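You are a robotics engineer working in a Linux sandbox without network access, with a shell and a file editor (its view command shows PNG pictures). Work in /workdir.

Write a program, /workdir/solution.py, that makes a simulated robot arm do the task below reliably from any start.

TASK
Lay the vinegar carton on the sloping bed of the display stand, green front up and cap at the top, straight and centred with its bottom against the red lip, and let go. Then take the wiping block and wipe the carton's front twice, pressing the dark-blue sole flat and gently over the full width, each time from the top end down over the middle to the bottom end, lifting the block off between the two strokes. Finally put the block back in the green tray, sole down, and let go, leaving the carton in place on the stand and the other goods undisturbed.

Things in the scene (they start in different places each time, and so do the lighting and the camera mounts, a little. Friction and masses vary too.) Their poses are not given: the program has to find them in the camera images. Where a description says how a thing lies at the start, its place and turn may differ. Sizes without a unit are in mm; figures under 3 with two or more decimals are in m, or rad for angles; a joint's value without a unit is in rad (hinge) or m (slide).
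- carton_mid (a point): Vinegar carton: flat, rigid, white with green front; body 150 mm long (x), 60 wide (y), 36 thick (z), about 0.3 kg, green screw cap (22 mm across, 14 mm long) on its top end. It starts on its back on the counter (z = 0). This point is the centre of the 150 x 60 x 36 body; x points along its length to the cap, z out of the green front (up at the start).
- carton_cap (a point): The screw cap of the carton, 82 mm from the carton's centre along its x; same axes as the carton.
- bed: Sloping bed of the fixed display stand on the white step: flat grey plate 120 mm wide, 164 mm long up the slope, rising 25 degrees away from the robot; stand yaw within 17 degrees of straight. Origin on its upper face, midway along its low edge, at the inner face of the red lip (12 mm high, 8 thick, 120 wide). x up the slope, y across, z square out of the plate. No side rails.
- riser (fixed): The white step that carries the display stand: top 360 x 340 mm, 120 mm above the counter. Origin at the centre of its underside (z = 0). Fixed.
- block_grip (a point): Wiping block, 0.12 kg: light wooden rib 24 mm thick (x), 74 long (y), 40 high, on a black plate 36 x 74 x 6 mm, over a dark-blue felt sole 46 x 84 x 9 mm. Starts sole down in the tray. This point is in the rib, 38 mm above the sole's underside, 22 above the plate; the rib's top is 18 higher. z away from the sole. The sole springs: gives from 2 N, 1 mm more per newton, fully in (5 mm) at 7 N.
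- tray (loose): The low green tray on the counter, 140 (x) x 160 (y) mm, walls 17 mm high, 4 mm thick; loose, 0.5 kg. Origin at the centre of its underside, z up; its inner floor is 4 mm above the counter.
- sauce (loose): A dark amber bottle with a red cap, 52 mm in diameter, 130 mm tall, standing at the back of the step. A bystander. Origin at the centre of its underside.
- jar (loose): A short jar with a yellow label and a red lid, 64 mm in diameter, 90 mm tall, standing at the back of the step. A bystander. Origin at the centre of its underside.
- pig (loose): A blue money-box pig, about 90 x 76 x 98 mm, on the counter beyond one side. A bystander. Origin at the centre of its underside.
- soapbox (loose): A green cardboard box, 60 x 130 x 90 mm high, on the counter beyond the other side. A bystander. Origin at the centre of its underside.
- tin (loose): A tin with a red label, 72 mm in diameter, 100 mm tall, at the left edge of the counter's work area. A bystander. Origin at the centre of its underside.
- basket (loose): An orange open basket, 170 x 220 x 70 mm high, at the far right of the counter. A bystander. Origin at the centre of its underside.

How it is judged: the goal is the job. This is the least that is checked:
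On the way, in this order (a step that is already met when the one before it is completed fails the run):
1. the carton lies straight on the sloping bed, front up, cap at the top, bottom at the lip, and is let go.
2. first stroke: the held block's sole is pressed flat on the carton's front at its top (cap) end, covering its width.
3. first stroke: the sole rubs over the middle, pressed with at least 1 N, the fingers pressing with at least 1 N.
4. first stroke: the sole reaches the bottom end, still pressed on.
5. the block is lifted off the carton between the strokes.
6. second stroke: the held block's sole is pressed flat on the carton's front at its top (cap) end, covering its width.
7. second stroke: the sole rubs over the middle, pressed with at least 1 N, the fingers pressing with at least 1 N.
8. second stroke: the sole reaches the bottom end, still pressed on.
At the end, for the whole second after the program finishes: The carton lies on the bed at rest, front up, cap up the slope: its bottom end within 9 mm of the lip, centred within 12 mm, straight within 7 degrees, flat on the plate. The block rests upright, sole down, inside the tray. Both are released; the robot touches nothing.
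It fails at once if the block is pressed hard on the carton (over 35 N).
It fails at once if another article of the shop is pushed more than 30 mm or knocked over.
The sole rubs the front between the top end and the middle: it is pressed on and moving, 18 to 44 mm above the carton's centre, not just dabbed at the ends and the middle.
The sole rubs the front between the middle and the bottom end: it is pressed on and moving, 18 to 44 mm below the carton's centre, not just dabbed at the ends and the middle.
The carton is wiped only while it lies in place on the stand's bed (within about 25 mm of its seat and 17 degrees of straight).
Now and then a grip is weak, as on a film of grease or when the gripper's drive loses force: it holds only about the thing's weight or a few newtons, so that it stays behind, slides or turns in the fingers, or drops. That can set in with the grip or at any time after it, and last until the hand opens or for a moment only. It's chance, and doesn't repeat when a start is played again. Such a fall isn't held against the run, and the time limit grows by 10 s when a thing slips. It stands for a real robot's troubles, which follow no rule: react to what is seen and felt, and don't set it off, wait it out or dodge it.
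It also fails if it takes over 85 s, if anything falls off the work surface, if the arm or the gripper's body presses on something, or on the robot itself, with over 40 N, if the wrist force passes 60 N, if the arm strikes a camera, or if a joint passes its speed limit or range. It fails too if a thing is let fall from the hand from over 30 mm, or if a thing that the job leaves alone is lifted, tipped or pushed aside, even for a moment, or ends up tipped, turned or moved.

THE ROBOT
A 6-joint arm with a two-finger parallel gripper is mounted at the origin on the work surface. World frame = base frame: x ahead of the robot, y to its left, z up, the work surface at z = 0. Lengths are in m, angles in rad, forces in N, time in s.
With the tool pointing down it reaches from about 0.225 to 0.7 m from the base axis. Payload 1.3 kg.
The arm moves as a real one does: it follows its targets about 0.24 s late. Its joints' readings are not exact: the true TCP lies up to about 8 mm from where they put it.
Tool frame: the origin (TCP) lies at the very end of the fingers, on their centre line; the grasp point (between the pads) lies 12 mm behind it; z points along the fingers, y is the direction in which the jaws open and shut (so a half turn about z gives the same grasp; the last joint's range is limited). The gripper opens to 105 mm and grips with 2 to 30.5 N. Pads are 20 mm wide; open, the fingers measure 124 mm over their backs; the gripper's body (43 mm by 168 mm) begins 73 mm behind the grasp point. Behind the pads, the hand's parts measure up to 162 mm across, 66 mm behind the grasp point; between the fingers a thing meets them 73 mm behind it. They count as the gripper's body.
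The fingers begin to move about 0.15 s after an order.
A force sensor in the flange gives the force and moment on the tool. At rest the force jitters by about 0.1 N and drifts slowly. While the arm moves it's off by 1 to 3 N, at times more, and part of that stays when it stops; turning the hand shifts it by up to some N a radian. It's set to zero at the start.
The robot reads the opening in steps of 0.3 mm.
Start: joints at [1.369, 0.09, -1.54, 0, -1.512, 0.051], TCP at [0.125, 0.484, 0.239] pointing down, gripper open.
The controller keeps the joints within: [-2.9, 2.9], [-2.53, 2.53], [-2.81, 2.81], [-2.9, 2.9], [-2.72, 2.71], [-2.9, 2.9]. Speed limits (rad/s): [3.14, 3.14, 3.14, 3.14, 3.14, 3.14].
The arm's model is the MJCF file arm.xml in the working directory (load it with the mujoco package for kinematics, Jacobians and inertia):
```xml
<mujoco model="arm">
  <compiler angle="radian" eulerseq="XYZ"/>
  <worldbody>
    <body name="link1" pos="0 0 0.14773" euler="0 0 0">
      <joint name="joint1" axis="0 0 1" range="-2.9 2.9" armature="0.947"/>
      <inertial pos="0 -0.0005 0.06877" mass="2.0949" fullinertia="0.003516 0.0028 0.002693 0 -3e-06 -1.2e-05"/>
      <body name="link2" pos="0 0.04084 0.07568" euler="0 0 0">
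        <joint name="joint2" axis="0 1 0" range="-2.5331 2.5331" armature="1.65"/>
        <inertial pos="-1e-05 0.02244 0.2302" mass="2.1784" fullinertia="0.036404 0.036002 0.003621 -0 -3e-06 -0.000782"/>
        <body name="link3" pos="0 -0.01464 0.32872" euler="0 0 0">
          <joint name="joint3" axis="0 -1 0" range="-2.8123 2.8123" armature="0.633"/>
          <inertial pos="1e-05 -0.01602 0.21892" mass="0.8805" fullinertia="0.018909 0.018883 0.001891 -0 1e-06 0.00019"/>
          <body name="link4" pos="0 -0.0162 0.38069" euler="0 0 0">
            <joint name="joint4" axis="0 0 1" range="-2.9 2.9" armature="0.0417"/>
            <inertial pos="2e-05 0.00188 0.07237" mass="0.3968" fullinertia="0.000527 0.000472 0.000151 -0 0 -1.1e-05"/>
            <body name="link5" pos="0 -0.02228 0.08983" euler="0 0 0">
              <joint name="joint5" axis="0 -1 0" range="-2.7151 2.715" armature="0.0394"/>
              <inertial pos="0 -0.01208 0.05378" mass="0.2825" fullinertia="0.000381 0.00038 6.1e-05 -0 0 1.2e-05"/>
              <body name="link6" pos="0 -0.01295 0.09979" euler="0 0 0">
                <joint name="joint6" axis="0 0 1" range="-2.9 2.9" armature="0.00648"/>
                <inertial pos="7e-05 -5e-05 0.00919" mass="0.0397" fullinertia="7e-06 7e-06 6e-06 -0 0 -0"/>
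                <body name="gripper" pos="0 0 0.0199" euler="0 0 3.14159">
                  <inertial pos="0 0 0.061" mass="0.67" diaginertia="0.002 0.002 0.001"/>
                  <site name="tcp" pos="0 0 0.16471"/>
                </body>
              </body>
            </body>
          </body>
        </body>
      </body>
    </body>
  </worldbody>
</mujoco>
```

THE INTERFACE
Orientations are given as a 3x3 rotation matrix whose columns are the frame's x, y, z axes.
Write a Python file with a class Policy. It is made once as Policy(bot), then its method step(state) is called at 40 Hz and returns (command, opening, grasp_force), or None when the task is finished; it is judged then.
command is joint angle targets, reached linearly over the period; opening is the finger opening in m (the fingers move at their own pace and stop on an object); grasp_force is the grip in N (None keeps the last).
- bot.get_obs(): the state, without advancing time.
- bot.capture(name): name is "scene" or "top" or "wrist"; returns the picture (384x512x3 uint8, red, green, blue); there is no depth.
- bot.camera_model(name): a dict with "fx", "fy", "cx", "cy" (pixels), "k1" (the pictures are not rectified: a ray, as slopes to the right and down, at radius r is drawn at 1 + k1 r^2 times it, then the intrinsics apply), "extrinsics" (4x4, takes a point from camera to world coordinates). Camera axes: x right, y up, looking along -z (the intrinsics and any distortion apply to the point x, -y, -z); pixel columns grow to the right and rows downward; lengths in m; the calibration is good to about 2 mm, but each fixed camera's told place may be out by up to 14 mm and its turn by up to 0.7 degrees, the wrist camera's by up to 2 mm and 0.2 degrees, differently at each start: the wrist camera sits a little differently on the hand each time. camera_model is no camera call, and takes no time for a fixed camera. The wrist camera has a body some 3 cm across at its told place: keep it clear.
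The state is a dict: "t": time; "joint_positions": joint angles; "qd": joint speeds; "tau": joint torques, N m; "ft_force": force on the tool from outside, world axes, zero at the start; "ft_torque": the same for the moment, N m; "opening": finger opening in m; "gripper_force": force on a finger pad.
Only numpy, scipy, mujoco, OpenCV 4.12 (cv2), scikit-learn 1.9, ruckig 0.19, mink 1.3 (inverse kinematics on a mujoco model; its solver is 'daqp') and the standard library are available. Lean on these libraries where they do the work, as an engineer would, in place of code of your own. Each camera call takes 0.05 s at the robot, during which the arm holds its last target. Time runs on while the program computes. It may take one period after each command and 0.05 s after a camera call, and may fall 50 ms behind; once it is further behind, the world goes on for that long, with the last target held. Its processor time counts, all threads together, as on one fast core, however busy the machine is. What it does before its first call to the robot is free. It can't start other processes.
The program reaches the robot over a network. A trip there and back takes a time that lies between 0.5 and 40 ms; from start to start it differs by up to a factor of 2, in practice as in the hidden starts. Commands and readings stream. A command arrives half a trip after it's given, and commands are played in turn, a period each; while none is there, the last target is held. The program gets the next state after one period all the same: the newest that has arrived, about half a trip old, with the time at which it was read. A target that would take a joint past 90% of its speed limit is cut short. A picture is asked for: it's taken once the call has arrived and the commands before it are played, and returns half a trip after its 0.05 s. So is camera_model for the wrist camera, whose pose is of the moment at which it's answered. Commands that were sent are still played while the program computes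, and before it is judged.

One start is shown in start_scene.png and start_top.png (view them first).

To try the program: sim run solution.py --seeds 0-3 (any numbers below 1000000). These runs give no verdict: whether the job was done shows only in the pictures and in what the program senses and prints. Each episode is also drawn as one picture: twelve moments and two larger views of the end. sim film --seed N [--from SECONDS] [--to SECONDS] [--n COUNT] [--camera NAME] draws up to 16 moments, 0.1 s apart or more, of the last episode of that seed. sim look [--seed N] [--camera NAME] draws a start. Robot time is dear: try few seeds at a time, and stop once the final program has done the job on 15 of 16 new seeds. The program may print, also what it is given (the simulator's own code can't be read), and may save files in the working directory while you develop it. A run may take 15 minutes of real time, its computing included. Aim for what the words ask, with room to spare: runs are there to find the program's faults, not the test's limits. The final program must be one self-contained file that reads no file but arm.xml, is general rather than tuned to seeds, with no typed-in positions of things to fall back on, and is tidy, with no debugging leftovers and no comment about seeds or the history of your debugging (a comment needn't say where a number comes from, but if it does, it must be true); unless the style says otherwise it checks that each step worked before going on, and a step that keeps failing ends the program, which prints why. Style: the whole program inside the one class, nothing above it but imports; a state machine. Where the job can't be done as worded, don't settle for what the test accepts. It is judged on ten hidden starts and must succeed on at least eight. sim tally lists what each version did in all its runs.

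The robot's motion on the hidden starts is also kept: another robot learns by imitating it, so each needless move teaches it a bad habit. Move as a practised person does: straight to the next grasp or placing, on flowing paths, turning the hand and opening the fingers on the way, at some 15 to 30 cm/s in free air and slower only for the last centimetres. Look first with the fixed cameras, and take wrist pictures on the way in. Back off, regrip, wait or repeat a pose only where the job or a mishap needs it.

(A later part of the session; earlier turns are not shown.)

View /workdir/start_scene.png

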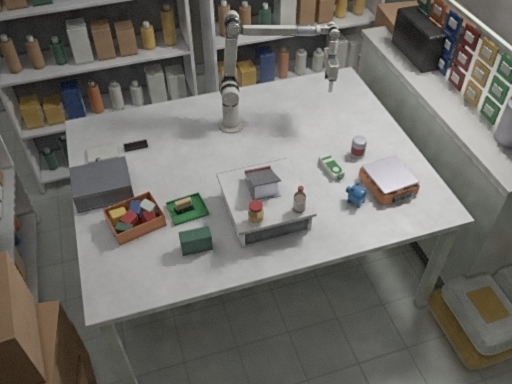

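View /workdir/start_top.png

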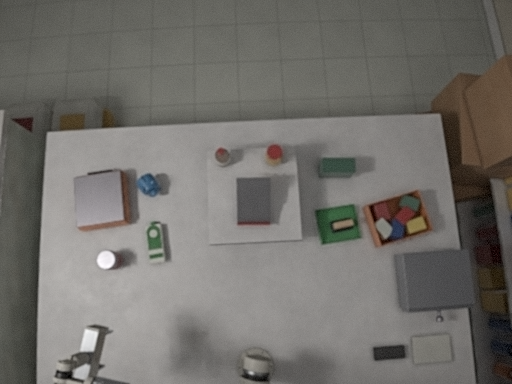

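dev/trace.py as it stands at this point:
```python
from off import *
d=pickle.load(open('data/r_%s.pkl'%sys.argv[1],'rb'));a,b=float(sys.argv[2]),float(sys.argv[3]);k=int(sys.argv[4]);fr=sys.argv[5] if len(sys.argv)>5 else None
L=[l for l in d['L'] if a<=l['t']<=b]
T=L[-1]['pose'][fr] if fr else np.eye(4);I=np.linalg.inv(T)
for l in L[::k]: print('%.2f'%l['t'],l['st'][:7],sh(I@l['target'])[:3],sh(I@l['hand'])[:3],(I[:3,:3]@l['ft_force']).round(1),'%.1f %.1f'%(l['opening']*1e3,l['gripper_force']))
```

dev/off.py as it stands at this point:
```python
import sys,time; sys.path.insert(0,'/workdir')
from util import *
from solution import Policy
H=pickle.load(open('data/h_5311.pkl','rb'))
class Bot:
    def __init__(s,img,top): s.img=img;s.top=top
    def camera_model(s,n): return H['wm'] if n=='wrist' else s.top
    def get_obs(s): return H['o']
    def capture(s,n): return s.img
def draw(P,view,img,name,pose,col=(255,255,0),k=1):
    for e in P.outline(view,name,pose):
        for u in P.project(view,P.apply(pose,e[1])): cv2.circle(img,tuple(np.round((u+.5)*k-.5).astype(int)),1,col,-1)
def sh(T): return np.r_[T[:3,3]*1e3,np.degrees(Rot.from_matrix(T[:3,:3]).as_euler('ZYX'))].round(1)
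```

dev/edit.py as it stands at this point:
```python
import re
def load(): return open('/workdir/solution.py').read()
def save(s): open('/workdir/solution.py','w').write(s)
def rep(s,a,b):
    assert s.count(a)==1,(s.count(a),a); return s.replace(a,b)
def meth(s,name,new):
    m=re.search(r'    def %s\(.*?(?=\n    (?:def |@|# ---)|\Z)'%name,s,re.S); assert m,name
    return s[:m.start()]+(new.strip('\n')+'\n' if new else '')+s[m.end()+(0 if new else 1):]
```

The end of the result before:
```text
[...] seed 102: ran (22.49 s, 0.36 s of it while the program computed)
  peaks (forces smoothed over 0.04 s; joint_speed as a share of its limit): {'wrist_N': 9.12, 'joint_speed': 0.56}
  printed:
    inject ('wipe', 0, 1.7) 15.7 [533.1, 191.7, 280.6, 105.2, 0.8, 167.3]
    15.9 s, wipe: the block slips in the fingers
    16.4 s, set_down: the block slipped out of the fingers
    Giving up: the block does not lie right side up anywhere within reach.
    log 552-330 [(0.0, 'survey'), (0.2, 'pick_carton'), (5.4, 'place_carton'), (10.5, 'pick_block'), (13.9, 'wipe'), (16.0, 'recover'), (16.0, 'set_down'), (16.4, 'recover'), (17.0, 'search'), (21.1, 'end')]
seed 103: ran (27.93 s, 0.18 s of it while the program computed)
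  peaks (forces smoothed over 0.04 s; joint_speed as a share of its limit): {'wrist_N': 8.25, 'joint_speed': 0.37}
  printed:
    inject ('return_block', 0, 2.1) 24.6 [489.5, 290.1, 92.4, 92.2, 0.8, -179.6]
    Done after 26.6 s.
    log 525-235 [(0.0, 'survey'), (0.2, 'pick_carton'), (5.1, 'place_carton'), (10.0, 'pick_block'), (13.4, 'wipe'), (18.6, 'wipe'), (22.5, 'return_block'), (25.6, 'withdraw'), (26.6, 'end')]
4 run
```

```bash
cd /workdir; python dev/trace.py 534+302 3.5 5.6 3; python dev/trace.py 525-235 24.5 25.8 3; python - <<'E'
import sys;sys.path.insert(0,'dev')
from off import *
d=pickle.load(open('data/r_552-330.pkl','rb'))
for t,i,n,g,p,sup,held in d['F']:
    if t>16.5: print(round(t,1),i,n,round(sup,2),sh(p))
cv2.imwrite('v.png',np.hstack([p[1] for p in d['pics'][-4:]])[...,::-1])
E
```

View /workdir/v.png

```text
3.51 pick_ca [540.9 326.7  22.3] [541.2 326.7  23.5] [-1.7  0.7  0.5] 78.3 0.0
3.58 pick_ca [540.9 326.7  22.3] [541.1 326.8  23.2] [-2.1  0.4  0.8] 64.5 0.0
3.66 place_c [540.9 326.7  22.4] [541.1 326.9  23.1] [-2.2 -0.5  1.3] 59.6 28.0
3.73 place_c [540.9 326.7  23.7] [541.1 326.9  23.1] [-2.3  0.2  1.7] 59.6 28.0
3.81 set_dow [540.9 326.7  26.5] [541.1 326.9  23. ] [-2.3  0.4  2. ] 59.9 12.4
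3.88 set_dow [541.  326.8  25.7] [541.1 326.9  23. ] [-1.9  0.3  1.5] 59.9 7.3
3.96 set_dow [541.1 326.8  24.8] [541.1 326.9  23. ] [-1.4  0.7  0.9] 59.9 7.1
4.03 set_dow [541.1 326.8  23.9] [540.7 326.6  23. ] [-1.5  1.3  0.4] 59.9 7.1
4.11 set_dow [541.1 326.8  23. ] [540.6 326.5  23. ] [-1.5  1.1  0.9] 59.9 7.1
4.18 set_dow [541.1 326.8  22.1] [540.5 326.5  23. ] [-1.2  1.4  0.5] 59.9 7.1
4.26 set_dow [541.1 326.8  21.2] [540.5 326.5  23. ] [-1.5  1.1  0.4] 59.9 7.1
4.33 set_dow [541.1 326.8  20.3] [540.5 326.5  23. ] [-1.4  1.1  0.6] 59.9 7.1
4.41 set_dow [541.1 326.8  19.4] [540.7 326.6  22.9] [-2.5  0.   0.8] 59.9 7.1
4.48 set_dow [541.1 326.8  18.5] [541.1 326.9  22.9] [-2.3 -0.1  0.9] 59.9 7.1
4.56 set_dow [541.1 326.8  17.6] [541.6 327.2  22.7] [-1.4 -0.7  1.1] 59.9 7.1
4.63 set_dow [541.1 326.8  17. ] [541.8 327.3  21.9] [-1.5 -0.5  0.9] 59.9 7.1
4.71 set_dow [541.1 326.8  17. ] [541.7 327.2  20.6] [-1.2 -0.4  1.2] 59.9 7.1
4.78 set_dow [541.1 326.8  17. ] [541.5 327.1  19.3] [-1.7  0.6  1.5] 59.9 7.1
4.86 set_dow [541.1 326.8  17. ] [541.3 327.   18.3] [-1.8  0.9  1.8] 59.9 7.1
4.93 set_dow [541.1 326.8  17. ] [541.2 326.9  17.7] [-2.2  0.9  1.5] 59.9 7.1
5.01 set_dow [541.1 326.8  17. ] [541.2 326.9  17.5] [-2.3  1.1  1.4] 59.9 7.1
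5.08 set_dow [541.2 326.9  18.4] [541.2 326.9  17.3] [-2.1  0.6  1.3] 59.9 7.1
5.16 set_dow [541.2 326.9  18.4] [541.1 326.9  17.2] [-1.8  0.8  1.6] 59.9 7.1
5.23 set_dow [541.2 326.9  18.4] [541.1 326.9  17.2] [-2.2  0.5  1.2] 60.7 0.0
5.31 pick_ca [541.2 326.9  18.4] [541.1 326.9  17.2] [-2.3  0.4  0.6] 72.4 0.0
5.47 pick_ca [541.1 327.   19.7] [541.  326.8  17.2] [-2.2  0.1  0.7] 81.6 0.0
5.54 pick_ca [540.8 327.4  23.2] [540.9 326.7  17.2] [-2.3  0.5  0.7] 81.8 0.0
24.51 return_ [487.  289.7  59.6] [490.2 289.8 109.2] [ 0.5  0.5 -1.2] 23.8 27.9
24.58 return_ [487.  289.7  51.1] [489.8 290.1  96.6] [ 0.5  0.2 -1.3] 23.8 27.9
24.66 return_ [487.  289.7  45.1] [488.9 289.9  84.2] [-0.3  1.4 -1.3] 23.8 27.9
24.73 return_ [487.  289.7  41.7] [488.2 289.8  72.7] [-0.1  1.8 -0.8] 23.8 27.9
24.81 return_ [487.  289.7  40.5] [487.7 289.7  62.6] [-0.6  0.9 -0.5] 24.7 0.0
24.88 return_ [487.  289.7  39.6] [487.7 289.8  54.9] [-0.7  1.1  0. ] 28.2 0.0
24.96 return_ [487.  289.7  38.7] [487.6 289.9  49.2] [0.2 0.9 0.3] 28.7 0.0
25.03 return_ [487.  289.7  37.8] [487.4 289.9  45.4] [-0.3  0.5  0.1] 29.0 0.0
25.11 return_ [487.  289.7  36.9] [487.4 289.9  42.8] [-0.   0.8  0.5] 29.0 0.0
25.18 return_ [487.  289.7  36. ] [487.3 289.9  41. ] [-0.1  0.7  0.4] 29.0 0.0
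25.26 return_ [487.  289.7  35.1] [487.3 289.9  39.6] [-0.4 -0.1  1.9] 23.8 27.7
25.33 return_ [487.  289.7  34.2] [487.5 290.   38.9] [-0.6  0.5  2.5] 23.8 27.7
25.41 return_ [487.6 290.1  40.1] [487.7 290.1  38.1] [-1.   0.6  3.3] 23.8 27.7
25.48 return_ [487.6 290.1  40.1] [487.7 290.1  37.5] [-0.8  0.2  3.6] 23.8 27.7
25.56 return_ [487.6 290.1  40.1] [487.7 290.1  37.4] [0.8 1.1 0.9] 24.9 0.0
25.63 withdra [487.6 290.1  40.2] [487.3 289.9  37.2] [0.2 0.8 0.3] 36.3 0.0
25.71 withdra [487.6 290.1  41.5] [486.9 289.6  37.2] [0.3 0.9 0.2] 48.2 0.0
25.78 withdra [487.6 290.1  46.4] [486.6 289.4  37.2] [0.1 0.7 0.2] 51.2 0.0
17.1 11 block 0.0 [451.9 298.1   6.4  18.1  -0.1   0. ]
18.6 12 block 0.44 [277.6 355.   -0.5  33.4   3.8   3.4]
19.9 13 block 0.42 [281.4 354.    3.4  33.6  -4.1  -0.8]
21.1 14 block 0.72 [264.1 372.3  -0.4  29.7   1.3  -5.8]
```

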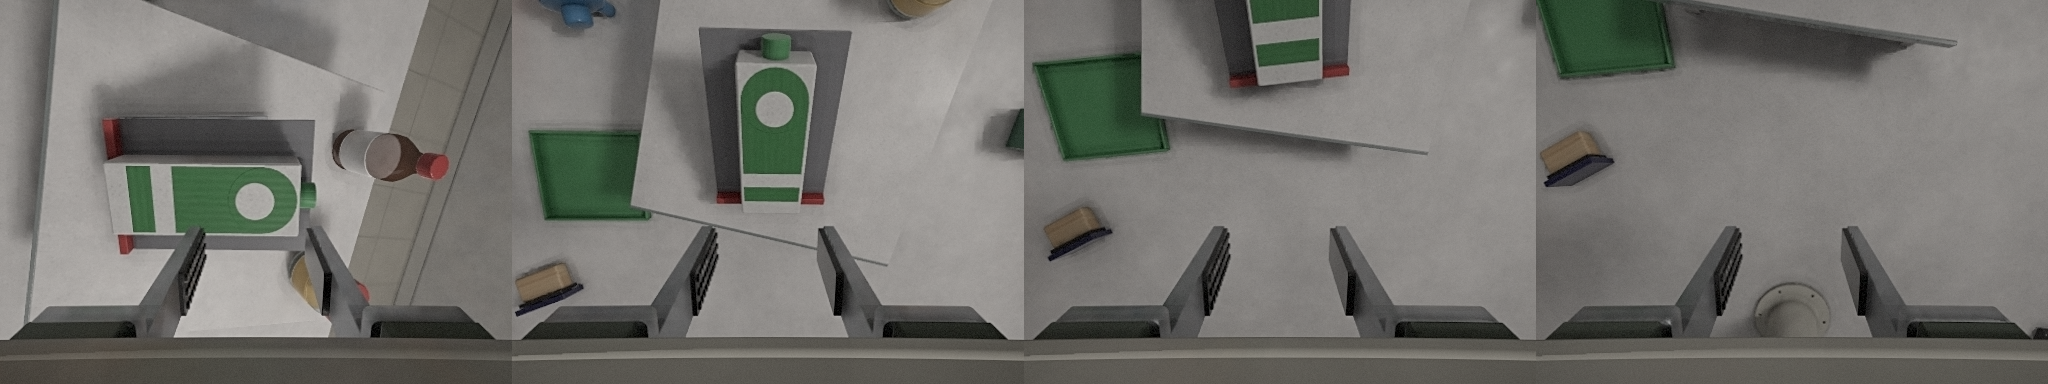

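```bash
cd /workdir; cat > dev/e8.py <<'E'
from edit import *
s=load()
s=meth(s,'close','''
    def close(self, name):
        """Closes the fingers until they stop, and sees that they hold the thing firmly."""
        start, self.opening = self.obs['opening'], 0.0
        openings = deque([start], maxlen=4)
        for _ in range(round(1.5 / self.DT)):
            yield
            openings.append(self.obs['opening'])
            if openings[-1] < start - 0.005 and np.ptp(openings) < 0.0007:
                break
        if abs(self.obs['opening'] - self.WIDTH[name]) > 0.006:
            raise self.Mishap(f'the fingers did not close on the {name}')
        if self.grip_weak():
            raise self.Mishap(f'the grip on the {name} is weak')
        self.held, self.rest = name, self.pose[name]
        self.in_hand = np.linalg.inv(self.hand) @ self.pose[name]
        self.in_hand[1, 3] = 0.0        # the fingers have centred it
''')
s=meth(s,'set_down','''
    def set_down(self):
        """Lowers a slipping thing by feel, unless it is down already, and lets go to take it afresh."""
        down, up = self.hand_for(self.rest), self.rest[:3, 2]
        if max(self.distance(self.hand, down), self.distance(self.target, down) / 3) > 0.003:
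            height = np.clip(up @ (self.hand - down)[:3, 3], 0.002, 0.025)
            over = self.shifted(down, height * up)
            if self.distance(self.hand, over) > 0.14:
                yield from self.travel(lambda: over)
            else:
                yield from self.follow([over], 0.1)
            yield from self.touch(-up, height + 0.006, needed=False)
        self.target = self.shifted(self.hand, 0.001 * up)
        yield from self.release()
        return 'search'
''')
save(s)
E
python dev/e8.py; cat solution.py; awk 'length>120' solution.py
```

```text
from collections import Counter, deque
from itertools import product

import cv2
import mink
import mujoco
import numpy as np
from ruckig import InputParameter, OutputParameter, Ruckig, Synchronization
from scipy.interpolate import BSpline, CubicHermiteSpline
from scipy.ndimage import gaussian_filter1d
from scipy.optimize import least_squares
from scipy.spatial.transform import Rotation


class Policy:
    """Lays the carton on the stand, wipes it twice and puts the block away.

    A state machine. Each state is a generator that yields once per control period and returns
    the name of the next state; a Mishap raised in any of them leads to the state 'recover'.
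    Poses are 4x4 matrices in metres. The carton's frame lies on its front, the block's under
    its sole, the tray's under its floor, the bed's at the lip and the step's on its top.
    """

    class Mishap(Exception):
        """A step did not work."""

    DT = 0.025
    PICTURE_AGE = 0.062         # of the middle of its exposure, when a picture arrives
    TRIES = 4                   # mishaps in one state that end the program
    CRUISE = 0.28
    STROKE_SPEED = 0.09
    CREEP = 0.012
    SLIDE = 0.018
    LEVER = 0.15                # metres of path that a radian of turn counts for
    REACH = (0.24, 0.72)
    ALL_TURNS = np.radians(np.arange(0, 360, 6))
    UP = np.array([0.0, 0.0, 1.0])
    DOWN = np.diag([1.0, -1.0, -1.0])
    GRIP = 28.0
    PRESS = 5.0                 # force of the sole on the carton
    KNOCK = 20.0                # a sudden force that no step of the job should meet
    SOLE_RATE = 1000.0
    STROKE_END = 0.057          # of the sole's centre from the carton's
    SLOPE = np.radians(25)
    STEP_HEIGHT = 0.12
    STAND_HEIGHT = 0.036        # of the bed's low edge over the step, roughly
    CARTON_LENGTH = 0.15
    CARTON_HEIGHT = 0.036
    TRAY_FLOOR = 0.004

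    # Boxes as (lower corner, upper corner) in the frame of the thing they belong to.
    CARTON = ((-0.075, -0.03, -0.036), (0.075, 0.03, 0.0))
    CAP = ((0.075, -0.011, -0.029), (0.089, 0.011, -0.007))
    SOLE = ((-0.023, -0.042, 0.0), (0.023, 0.042, 0.016))
    FELT = ((-0.023, -0.042, 0.0), (0.023, 0.042, 0.009))
    RIB = ((-0.012, -0.037, 0.016), (0.012, 0.037, 0.056))
    TRAY = ((-0.07, -0.08, 0.0), (0.07, 0.08, 0.017))
    LIP = ((-0.008, -0.06, 0.0), (0.0, 0.06, 0.012))
    STAND = ((-0.008, -0.06, -0.1), (0.164, 0.06, 0.0))
    OVER_BED = ((-0.008, -0.06, 0.0), (0.164, 0.06, 0.1))
    STEP = ((-0.18, -0.17, -0.12), (0.18, 0.17, 0.0))
    PALM = ((-0.0215, -0.084, -0.15), (0.0215, 0.084, -0.085))

    SOLID = {'carton': [CARTON, CAP], 'block': [SOLE, RIB]}
    WIDTH = {'carton': 0.06, 'block': 0.024}        # between the pads
    OPEN = {'carton': 0.082, 'block': 0.052}
    # Per thing: its colour, the height of its coloured face and the half size of its template.
    LOOKS = {'carton': ('green', 0.0, 0.1), 'block': ('wood', 0.056, 0.06),
             'tray': ('green', 0.012, 0.12), 'bed': ('red', 0.009, 0.1)}
    # How far a fit may move a pose: standard deviations of x, y, z and the turns about them.
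    RESTING = (0.02, 0.02, 0.004, 0.004, 0.004, 0.2)
    SETTLED = (0.005, 0.005, 0.003, 0.002, 0.002, 0.04)
    LEVEL = (0.02, 0.02, 0.0002, 0.001, 0.001, 0.2)
    GRIPPED = {'carton': (0.006, 0.006, 0.006, 0.15, 0.15, 0.15),
               'block': (0.004, 0.004, 0.004, 0.04, 0.04, 0.04)}
    LOOSE = (0.02, 0.02, 0.02, 0.2, 0.2, 0.2)

    def __init__(self, bot):
        cv2.setNumThreads(1)
        self.bot = bot
        model = mujoco.MjModel.from_xml_path('arm.xml')
        self.solver = mink.Configuration(model)
        self.reader = mink.Configuration(model)
        self.ik_task = mink.FrameTask('tcp', 'site', position_cost=1.0, orientation_cost=0.3)
        self.ik_limits = [mink.ConfigurationLimit(model),
                          mink.VelocityLimit(model, {f'joint{i}': 2.4 for i in range(1, 7)})]
        self.label = self.label_outlines()

        self.wrist = bot.camera_model('wrist')
        self.obs = bot.get_obs()
        self.solver.update(self.obs['joint_positions'])
        self.hand = self.target = self.tcp(self.obs['joint_positions'])
        self.mount = np.linalg.inv(self.hand) @ self.wrist['extrinsics']
        self.opening = self.obs['opening']
        self.forces = deque(maxlen=18)
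        self.trail = deque(maxlen=12)

        self.best_coverage = 0.0

        self.pose = {}              # where each thing is believed to be
        self.rough = set()          # things that only the top camera has seen
        self.held = None
        self.in_hand = None         # pose of the held thing in the tool frame
        self.rest = None            # where to set it down if it slips
        self.subject = 'carton'     # the thing being worked on
        self.placed = False
        self.strokes = 0
        self.mishaps = Counter()
        self.enter('survey')

    # ---------------------------------------------------------------- state machine

    def step(self, state):
        self.obs = state
        self.hand = self.tcp(state['joint_positions'])
        self.trail.append(self.hand)
        self.forces.append(np.array(state['ft_force']))
        while self.state != 'end':
            try:
                next(self.action)
                return self.joint_targets(), self.opening, self.GRIP
            except StopIteration as finished:
                self.enter(finished.value)
            except self.Mishap as mishap:
                print(f"{state['t']:.1f} s, {self.state}: {mishap}")
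                self.mishaps[self.state] += 1
                if self.mishaps[self.state] < self.TRIES:
                    self.enter('recover')
                else:
                    print(f'Giving up: {self.state} keeps failing.')
                    self.enter('end')
        return None

    def enter(self, state):
        self.state = state
        if state != 'end':
            self.action = getattr(self, state)()

    def survey(self):
        """Finds everything roughly with the top camera."""
        view = self.view(self.bot.capture('top'), self.bot.camera_model('top'))
        turns = self.ALL_TURNS
        centre, reach = (0.48, 0.0), (0.26, 0.5)
        self.find_rough(view, 'carton', self.frame((*centre, self.CARTON_HEIGHT)), reach, turns)
        self.find_rough(view, 'tray', self.frame((*centre, 0)), reach, turns[:30])
        self.find_rough(view, 'block', self.pose['tray'] @ self.frame((0, 0, self.TRAY_FLOOR)),
                        (0.06, 0.06), turns[:30])
        self.find_rough(view, 'bed', self.frame((*centre, self.STEP_HEIGHT + self.STAND_HEIGHT)),
                        (0.26, 0.25), np.radians(np.arange(-24, 25, 3)))
        self.pose['bed'] = self.pose['bed'] @ self.frame(turn=(0, -self.SLOPE, 0))
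        self.pose['step'] = self.find_step(view)
        self.rough.add('step')
        yield
        return 'pick_carton'

    def pick_carton(self):
        self.placed, self.strokes = False, 0
        yield from self.pick('carton')
        return 'place_carton'

    def place_carton(self):
        """Sets the carton on the bed a little above the lip, slides it down to it and lets go."""
        def over_seat():
            return self.hand_for(self.seat() @ self.frame((0.005, 0, 0.004)))

        self.best_coverage = 0.0
        yield from self.travel(over_seat, lowest=0.3, leave=self.check_lift,
                               looks=[(0.5, self.first_look_at_bed), (0.02, self.look_at_bed)])
        if 'bed' in self.rough:
            raise self.Mishap('the wrist camera has not found the bed')
        along, _, normal = self.pose['bed'][:3, :3].T
        zero = yield from self.touch(-normal, 0.016)
        self.target = self.shifted(self.hand, 0.0012 * normal)
        for _ in range(round(0.013 / (self.SLIDE * self.DT))):
            self.target = self.shifted(self.target, -along * self.SLIDE * self.DT)
            yield from self.tick()
            push = self.force() - zero
            if push @ along > 4 + 0.7 * max(push @ normal, 0):
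                break
        self.target = self.shifted(self.hand, -0.001 * along)
        yield from self.release()
        self.placed = True
        return 'pick_block'

    def pick_block(self):
        just_placed = self.placed and self.subject == 'carton'
        yield from self.pick('block', leave=self.check_seat if just_placed else None)
        return self.next_job()

    def wipe(self):
        """One stroke: comes down on the cap end and rubs to the bottom end."""
        def over_top():
            return self.hand_for(self.sole_at(self.STROKE_END, 0.004))

        def look():
            self.rest = self.sole_at(0, 0)
            self.check_block_and_carton()
            return True

        if self.distance(self.target, over_top()) < 0.14:
            up = self.shifted(self.target, 0.035 * self.pose['carton'][:3, 2])
            over = self.hand_for(self.sole_at(self.STROKE_END, 0.035))
            yield from self.follow([up, over, over_top()], 0.2, over_top, leave=self.check_lift)
        else:
            yield from self.travel(over_top, leave=self.check_lift, looks=[(0.06, look)])
        along, _, normal = self.pose['carton'][:3, :3].T
        zero = yield from self.touch(-normal, 0.02)
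        self.rest = self.sole_at(0, 0)
        yield from self.rub(along, normal, zero)
        self.strokes += 1
        return self.next_job()

    def return_block(self):
        def over_floor():
            floor = self.pose['tray'] @ self.frame((0, 0, self.TRAY_FLOOR + 0.004))
            hands = [self.hand_for(floor @ self.frame(turn=(0, 0, turn))) for turn in (0, np.pi)]
            return max(hands, key=lambda hand: hand[:3, 0] @ heading)

        heading = self.target[:3, 0]
        on_carton = self.placed and self.distance(self.hand, self.pose['carton']) < 0.1
        yield from self.travel(over_floor, leave=self.check_block_and_carton if on_carton else self.check_lift,
                               looks=[(0.06, self.look_at_tray)])
        yield from self.touch(-self.UP, 0.018)
        self.target = self.shifted(self.hand, 0.0015 * self.UP)
        yield from self.release()
        return 'withdraw'

    def withdraw(self):
        yield from self.follow([self.shifted(self.target, 0.09 * self.UP)])
        yield from self.arrive(0.015)
        if not self.refine(self.wrist_view(), 'block', self.RESTING) or not self.block_in_tray():
            raise self.Mishap('the block does not stand in the tray')
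        if self.placed:
            return self.next_job()
        self.subject = 'carton'
        return 'search'

    def recover(self):
        """Chooses the way out of a mishap."""
        if 'step' not in self.pose:
            return 'survey'
        if self.gripping():
            return 'set_down' if self.rest is not None else 'return_block'
        self.held = None
        self.opening = max(self.OPEN[self.subject], self.obs['opening'])
        yield from self.wait(0.6)
        return 'search'

    def set_down(self):
        """Lowers a slipping thing by feel, unless it is down already, and lets go to take it afresh."""
        down, up = self.hand_for(self.rest), self.rest[:3, 2]
        if max(self.distance(self.hand, down), self.distance(self.target, down) / 3) > 0.003:
            height = np.clip(up @ (self.hand - down)[:3, 3], 0.002, 0.025)
            over = self.shifted(down, height * up)
            if self.distance(self.hand, over) > 0.14:
                yield from self.travel(lambda: over)
            else:
                yield from self.follow([over], 0.1)
            yield from self.touch(-up, height + 0.006, needed=False)
        self.target = self.shifted(self.hand, 0.001 * up)
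        yield from self.release()
        return 'search'

    def search(self):
        """Looks for the thing being worked on: first from here, then from above."""
        name = self.subject
        yield from self.arrive(0.005)
        found = self.acquire(self.wrist_view(), name, self.LOOSE, 0.02, 0.75)
        bearing = np.arctan2(self.hand[1, 3], self.hand[0, 3])
        for radius in (0.55, 0.42, 0.3):
            if found:
                break
            lookout = self.frame(turn=(0, 0, bearing)) @ self.frame((radius, 0, 0.34), (np.pi, 0, 0))
            yield from self.travel(lambda: lookout)
            yield from self.arrive(0.01)
            found = self.locate(self.wrist_view(), name)
        if not found:
            print(f'Giving up: the {name} does not lie right side up anywhere within reach.')
            return 'end'
        if name == 'carton':
            self.placed = self.seated()
            self.subject = 'block' if self.placed else 'carton'
        return self.next_job()

    def next_job(self):
        if self.held:
            return 'wipe' if self.placed and self.strokes < 2 else 'return_block'
        if not self.placed and self.block_in_tray():
            return 'pick_carton'
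        if self.strokes < 2 or not self.block_in_tray():
            return 'pick_block'
        if self.distance(self.hand, self.pose['block']) < 0.09:
            return 'withdraw'
        print(f"Done after {self.obs['t']:.1f} s.")
        return 'end'

    # ---------------------------------------------------------------- skills

    def pick(self, name, leave=None):
        """Goes to a thing, looking at it on the way in, and grips it."""
        def grasp():
            return self.choose_grasp(name)[0]

        def set_fingers():
            self.opening = self.choose_grasp(name)[1]

        def come_away():
            if leave:
                leave()
            self.subject = name
            set_fingers()

        def look():
            found = self.look_at(name)
            set_fingers()
            return found

        offset = np.linalg.inv(grasp()) @ self.target
        if not leave:
            self.subject = name
        if np.hypot(*offset[:2, 3]) < 0.015 and np.trace(offset[:3, :3]) > 2.9:
            set_fingers()
            yield from self.follow([grasp()], 0.15)
        else:
            yield from self.travel(grasp, leave=come_away, looks=[(0.2, look), (0.06, look)], needed=True)
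        yield from self.arrive(0.006)
        yield from self.close(name)

    def close(self, name):
        """Closes the fingers until they stop, and sees that they hold the thing firmly."""
        start, self.opening = self.obs['opening'], 0.0
        openings = deque([start], maxlen=4)
        for _ in range(round(1.5 / self.DT)):
            yield
            openings.append(self.obs['opening'])
            if openings[-1] < start - 0.005 and np.ptp(openings) < 0.0007:
                break
        if abs(self.obs['opening'] - self.WIDTH[name]) > 0.006:
            raise self.Mishap(f'the fingers did not close on the {name}')
        if self.grip_weak():
            raise self.Mishap(f'the grip on the {name} is weak')
        self.held, self.rest = name, self.pose[name]
< truncated lines 343-731 >
...ect(camera, self.apply(pose, points))
        return self.sample(self.clear_pixels(camera, name), pixels[None]).mean()

    # ---------------------------------------------------------------- finding things roughly

    @staticmethod
    def label_outlines():
        """The green parts of the carton's front: closed lines with the green on their left."""
        angles = np.linspace(-np.pi / 2, np.pi / 2, 17)
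        arch = np.c_[0.0462 + 0.0276 * np.cos(angles), 0.0276 * np.sin(angles)]
        angles = np.linspace(0, -2 * np.pi, 24, endpoint=False)
        disc = np.c_[0.0401 + 0.0155 * np.cos(angles), 0.0155 * np.sin(angles)]
        stripe = [(-0.0404, -0.0276), (-0.0404, 0.0276), (-0.059, 0.0276), (-0.059, -0.0276)]
        return [np.vstack([arch, (-0.0242, 0.0276), (-0.0242, -0.0276)]), disc, np.array(stripe)]

    def template(self, name, turn, cell):
        """A thing's coloured face as seen from above; rows run along x and columns along y."""
        boxes = {'block': self.RIB, 'tray': self.TRAY, 'bed': ((-0.011, -0.06, 0), (0.003, 0.06, 0))}
        shapes = self.label if name == 'carton' else [self.corners(boxes[name])[[0, 2, 6, 4], :2]]
        half, fine = round(self.LOOKS[name][2] / cell), 3
        rotation = np.array([[np.cos(turn), np.sin(turn)], [-np.sin(turn), np.cos(turn)]])
        canvas = np.zeros(((2 * half + 1) * fine,) * 2, np.float32)
        cv2.fillPoly(canvas, [np.round((shape @ rotation / cell + half)[:, ::-1] * fine + 1).astype(np.int32)
                              for shape in shapes], 1)
        return cv2.resize(canvas, (2 * half + 1,) * 2, interpolation=cv2.INTER_AREA)

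    def rectify(self, view, image, plane, rows, columns, cell):
        """An image redrawn on a plane, so many cells to either side of its origin."""
        x, y = np.mgrid[-rows:rows + 1, -columns:columns + 1] * cell
        return self.sample(image, self.project(view, self.apply(plane, np.dstack([x, y, 0 * x]))))

    def match(self, view, name, guess, reach, turns, cell, count=1):
        """Slides and turns a thing in the plane of a guessed pose. Yields the best poses with their scores."""
        colour, height, half = self.LOOKS[name]
        rows, columns = (round(extent / cell) for extent in reach)
        margin = round(half / cell)
        image = self.rectify(view, view[colour], guess @ self.frame((0, 0, height)),
                             rows + margin, columns + margin, cell)
        image[::2, ::2] += 0.03     # a faint pattern, so that blank areas score nothing
        scores = np.array([cv2.matchTemplate(image, self.template(name, turn, cell), cv2.TM_CCOEFF_NORMED)
                           for turn in turns])
        for _ in range(count):
            best = turn, row, column = np.unravel_index(scores.argmax(), scores.shape)
            offset = ((row - rows) * cell, (column - columns) * cell, 0)
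            yield guess @ self.frame(offset, (0, 0, turns[turn])), scores[best]
            scores[:, max(row - margin, 0):row + margin, max(column - margin, 0):column + margin] = 0

    def find_rough(self, view, name, guess, reach, turns):
        pose, _ = next(self.match(view, name, guess, reach, turns, 0.006))
        pose, score = next(self.match(view, name, pose, (0.008, 0.008), np.radians(np.arange(-6, 7, 1.5)), 0.002))
        if score < 0.5:
            raise self.Mishap(f'the top camera does not find the {name}')
        self.pose[name] = pose
        self.rough.add(name)

    def locate(self, view, name):
        """Finds a fallen thing on whichever surface it has come to rest."""
        surfaces = [(self.frame((*view['hand'][:2, 3], 0)), (0.26, 0.34)),
                    (self.pose['step'], (0.18, 0.17)),
                    (self.pose['bed'] @ self.frame((0.08, 0, 0)), (0.08, 0.06))]
        if name == 'block' and self.placed:
            surfaces.append((self.pose['carton'], (0.08, 0.04)))
        height = self.frame((0, 0, self.CARTON_HEIGHT if name == 'carton' else 0))
        best = 0.75
        for surface, reach in surfaces:
            for pose, score in self.match(view, name, surface @ height, reach, self.ALL_TURNS, 0.005, 3):
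                if score < 0.45 or not self.REACH[0] < np.hypot(*pose[:2, 3]) < self.REACH[1]:
                    continue
                pose, support = self.fit(view, name, self.slide(view, name, pose, 0.012), self.LOOSE)
                if support > best and pose[2, 2] > 0.8 and self.coverage(name, pose) > 0.6:
                    best, self.pose[name] = support, pose
        return best > 0.75

    def find_step(self, view):
        """The rectangle around the stand, brighter than its surroundings, that fits the step's top."""
        cell, cells, slack_x, slack_y = 0.002, 160, 35, 55
        long, wide = (round(extent / cell) for extent in self.STEP[1][:2])
        middle = self.apply(self.pose['bed'], np.array([0.08, 0, 0]))
        results = []
        for turn in np.radians([-1.5, 0, 1.5]):
            plane = self.frame((*middle[:2], self.STEP_HEIGHT), (0, 0, turn))
            image = np.log(self.rectify(view, view['grey'], plane, cells, cells, cell) + 0.05)
            image = cv2.GaussianBlur(image, (0, 0), 1.0)
            ends = cv2.blur(np.tanh(cv2.blur(np.gradient(image, axis=0), (15, 1)) / 0.012), (2 * wide, 1))
            sides = cv2.blur(np.tanh(cv2.blur(np.gradient(image, axis=1), (1, 15)) / 0.012), (1, 2 * long))
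            rows, columns = np.mgrid[-slack_x:slack_x + 1, -slack_y:slack_y + 1] + cells
            scores = (ends[rows - long, columns] - 0.3 * ends[rows + long, columns]
                      + sides[rows, columns - wide] - sides[rows, columns + wide])
            _, score, _, (column, row) = cv2.minMaxLoc(scores)
            results.append((score, plane @ self.frame(((row - slack_x) * cell, (column - slack_y) * cell, 0))))
        return max(results, key=lambda result: result[0])[1]

    # ---------------------------------------------------------------- measuring them exactly

    def outline(self, camera, name, pose):
        """A thing's edges as (channel, points, directions, sign of the step toward their left)."""
        def along(corners, closed=True):
            points, directions = [], []
            for a, b in zip(corners, np.roll(corners, -1, axis=0)[:None if closed else -1]):
                length = np.linalg.norm(b - a)
                count = max(round(length / 0.005), 1)
                points += [a + (b - a) * (i + 0.75) / (count + 0.5) for i in range(count)]
                directions += [(b - a) / length] * count
            return np.array(points), np.array(directions)

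        def pixels(points):
            return self.project(camera, self.apply(pose, points)).astype(np.float32)

        def silhouette(box):
            corners = self.corners(box)
            return along(corners[cv2.convexHull(pixels(corners), clockwise=True, returnPoints=False).ravel()])

        if name == 'carton':
            return [('white', *along(np.c_[line, np.zeros(len(line))]), -1) for line in self.label]
        if name == 'tray':
            return [('green', *silhouette(self.TRAY), 1)]
        if name == 'bed':
            plate = np.array([(0.01, -0.06, 0), (0.164, -0.06, 0), (0.164, 0.06, 0), (0.01, 0.06, 0)])
            return [('red', *silhouette(self.LIP), 1), ('grey', *along(plate, closed=False), 0)]
        rib, felt = silhouette(self.RIB), silhouette(self.FELT)
        sharp = np.abs(rib[1][:, 2]) < 0.5          # the rib's upright edges are rounded
        hull = cv2.convexHull(pixels(self.corners(self.RIB)))
        shown = np.array([cv2.pointPolygonTest(hull, pixel.tolist(), True) < -3 for pixel in pixels(felt[0])])
        edges = [('warm', rib[0][sharp], rib[1][sharp], 1), ('grey', felt[0][shown], felt[1][shown], -1)]
        return [edge for edge in edges if len(edge[1])]

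    def image_edges(self, view, pose, points, directions):
        """Where edge points fall in the picture, and the edges' directions and left normals there."""
        pixels = self.project(view, self.apply(pose, points))
        tangents = self.project(view, self.apply(pose, points + 0.001 * directions)) - pixels
        tangents /= np.linalg.norm(tangents, axis=1, keepdims=True) + 1e-9
        return pixels, tangents, tangents[:, ::-1] * (1, -1)

    def edges_near(self, view, name, pose, window, mask):
        """Searches across a thing's outline: its points, their normals, the edges found and a visible count."""
        found, visible = [], 0
        offsets = np.arange(-window - 2, window + 3)
        for channel, points, directions, sign in self.outline(view, name, pose):
            pixels, tangents, normals = self.image_edges(view, pose, points, directions)
            lines = pixels[:, None] + offsets[:, None] * normals[:, None]
            profile = np.mean([self.sample(view[channel], lines + side * tangents[:, None])
                               for side in (-1.5, 0, 1.5)], axis=0)
            profile = gaussian_filter1d(profile, 0.7 if name == self.held else 1.4, mode='nearest')
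            slope = profile[:, 2:] - profile[:, :-2]
            slope = slope * sign if sign else np.abs(slope)
            clear = self.sample(mask, lines[:, 2:-2])
            weighted = np.minimum(slope[:, 1:-1], 1.0) * clear * (1 - 0.5 * (offsets[2:-2] / window) ** 2)
            rows, best = np.arange(len(points)), weighted.argmax(axis=1) + 1
            before, peak, after = (slope[rows, best + i] for i in (-1, 0, 1))
            fraction = np.clip(0.5 * (after - before) / np.maximum(2 * peak - before - after, 1e-6), -1, 1)
            edges = pixels + (offsets[best + 1] + fraction)[:, None] * normals
            shown = clear[:, window] > 0
            good = shown & (peak > 0.03)
            visible += shown.sum()
            found.append(np.c_[points, normals, edges][good])
        found = np.vstack(found)
        return found[:, :3], found[:, 3:5], found[:, 5:], visible

    def fit(self, view, name, guess, spread):
        """Pulls a thing's outline onto the edges in a picture.

        Returns the pose and the share of the visible outline that then lies on an edge.
        """
        def moved(change):
            pose = self.shifted(guess, change[:3] * spread[:3])
            pose[:3, :3] = cv2.Rodrigues(change[3:] * spread[3:])[0] @ guess[:3, :3]
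            return pose

        def misfit(change):
            gaps = ((self.project(view, self.apply(moved(change), points)) - edges) * normals).sum(axis=1)
            return np.r_[gaps / np.sqrt(np.sqrt(1 + (gaps / tolerance) ** 2)), 1.5 * change]

        mask, change = self.clear_pixels(view, name), np.zeros(6)
        for window, tolerance in ((10, 1.5), (5, 0.7), (3, 0.5)):
            points, normals, edges, visible = self.edges_near(view, name, moved(change), window, mask)
            if len(points) < 15:
                return guess, 0.0
            result = least_squares(misfit, change, method='lm', ftol=1e-3, max_nfev=60)
            change = result.x
        return moved(change), (np.abs(result.fun[:-6]) < 0.9).sum() / visible

    def refine(self, view, name, spread, support=0.5):
        pose, share = self.fit(view, name, self.pose[name], spread)
        if share >= support:
            self.pose[name] = pose
        return share >= support

    def slide(self, view, name, guess, reach):
        """Shifts a pose sideways to where most of its visible outline falls on edges."""
        steps = np.arange(-reach, reach + 0.001, 0.002)
        shifts = np.array(list(product(steps, steps)))
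        mask, scores = self.clear_pixels(view, name), 0
        for channel, points, directions, sign in self.outline(view, name, guess):
            pixels, _, normals = self.image_edges(view, guess, points, directions)
            rates = [(self.project(view, self.apply(guess, points) + 0.01 * axis) - pixels) / 0.01
                     for axis in np.eye(3)[:2]]
            moved = pixels + np.tensordot(shifts, rates, 1)
            step = self.sample(view[channel], moved + 2 * normals) - self.sample(view[channel], moved - 2 * normals)
            step = step * sign if sign else np.abs(step)
            scores = scores + (np.tanh(step / 0.2) * self.sample(mask, moved)).sum(axis=1)
        return self.shifted(guess, (*shifts[np.argmax(scores)], 0))

    def acquire(self, view, name, spread, reach, support=0.55):
        """Finds a thing within reach of its believed pose; the top camera's error is corrected for all."""
        guess = self.slide(view, name, self.pose[name], reach) if reach else self.pose[name]
        pose, share = self.fit(view, name, guess, spread)
        if share < support:
            return False
        if name in self.rough:
            self.rough.remove(name)
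            error = (pose - self.pose[name])[:3, 3]
            for other in self.rough:
                self.pose[other] = self.shifted(self.pose[other], error)
            self.rough.discard('step')
        self.pose[name] = pose
        return True

    # ---------------------------------------------------------------- geometry

    @staticmethod
    def frame(position=(0, 0, 0), turn=(0, 0, 0)):
        pose = np.eye(4)
        pose[:3, :3] = cv2.Rodrigues(np.array(turn, float))[0]
        pose[:3, 3] = position
        return pose

    @staticmethod
    def shifted(pose, offset):
        pose = pose.copy()
        pose[:3, 3] += offset
        return pose

    @staticmethod
    def apply(pose, points):
        origin = pose[:3, 3] if pose.ndim == 2 else pose[:, None, :3, 3]
        return points @ np.swapaxes(pose[..., :3, :3], -1, -2) + origin

    @staticmethod
    def distance(a, b):
        return np.linalg.norm(a[:3, 3] - b[:3, 3])

    @staticmethod
    def cross(a, b):
        return a[0] * b[1] - a[1] * b[0]

    @staticmethod
    def corners(box):
        return np.array(list(product(*zip(*box))))

    @staticmethod
    def edge_points(box):
        """The corners of a box and points between them."""
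        return np.array(list(product(*(np.linspace(low, high, count)
                                       for low, high, count in zip(*box, (3, 5, 2))))))

    def clearance(self, points, pose, box):
        """Distances from points to a box, negative inside it."""
        local = self.apply(np.linalg.inv(pose), points)
        outside = np.maximum(box[0] - local, local - box[1])
        return np.linalg.norm(np.maximum(outside, 0), axis=-1) + np.minimum(outside.max(axis=-1), 0)

    def to_vector(self, hand):
        """A hand pose as six lengths: its position and its turn away from pointing down."""
        return np.r_[hand[:3, 3], self.LEVER * Rotation.from_matrix(hand[:3, :3] @ self.DOWN).as_rotvec()]

    def from_vector(self, vector):
        hand = np.zeros((*vector.shape[:-1], 4, 4))
        hand[..., :3, :3] = Rotation.from_rotvec(vector[..., 3:] / self.LEVER).as_matrix() @ self.DOWN
        hand[..., :3, 3] = vector[..., :3]
        hand[..., 3, 3] = 1.0
        return hand
```

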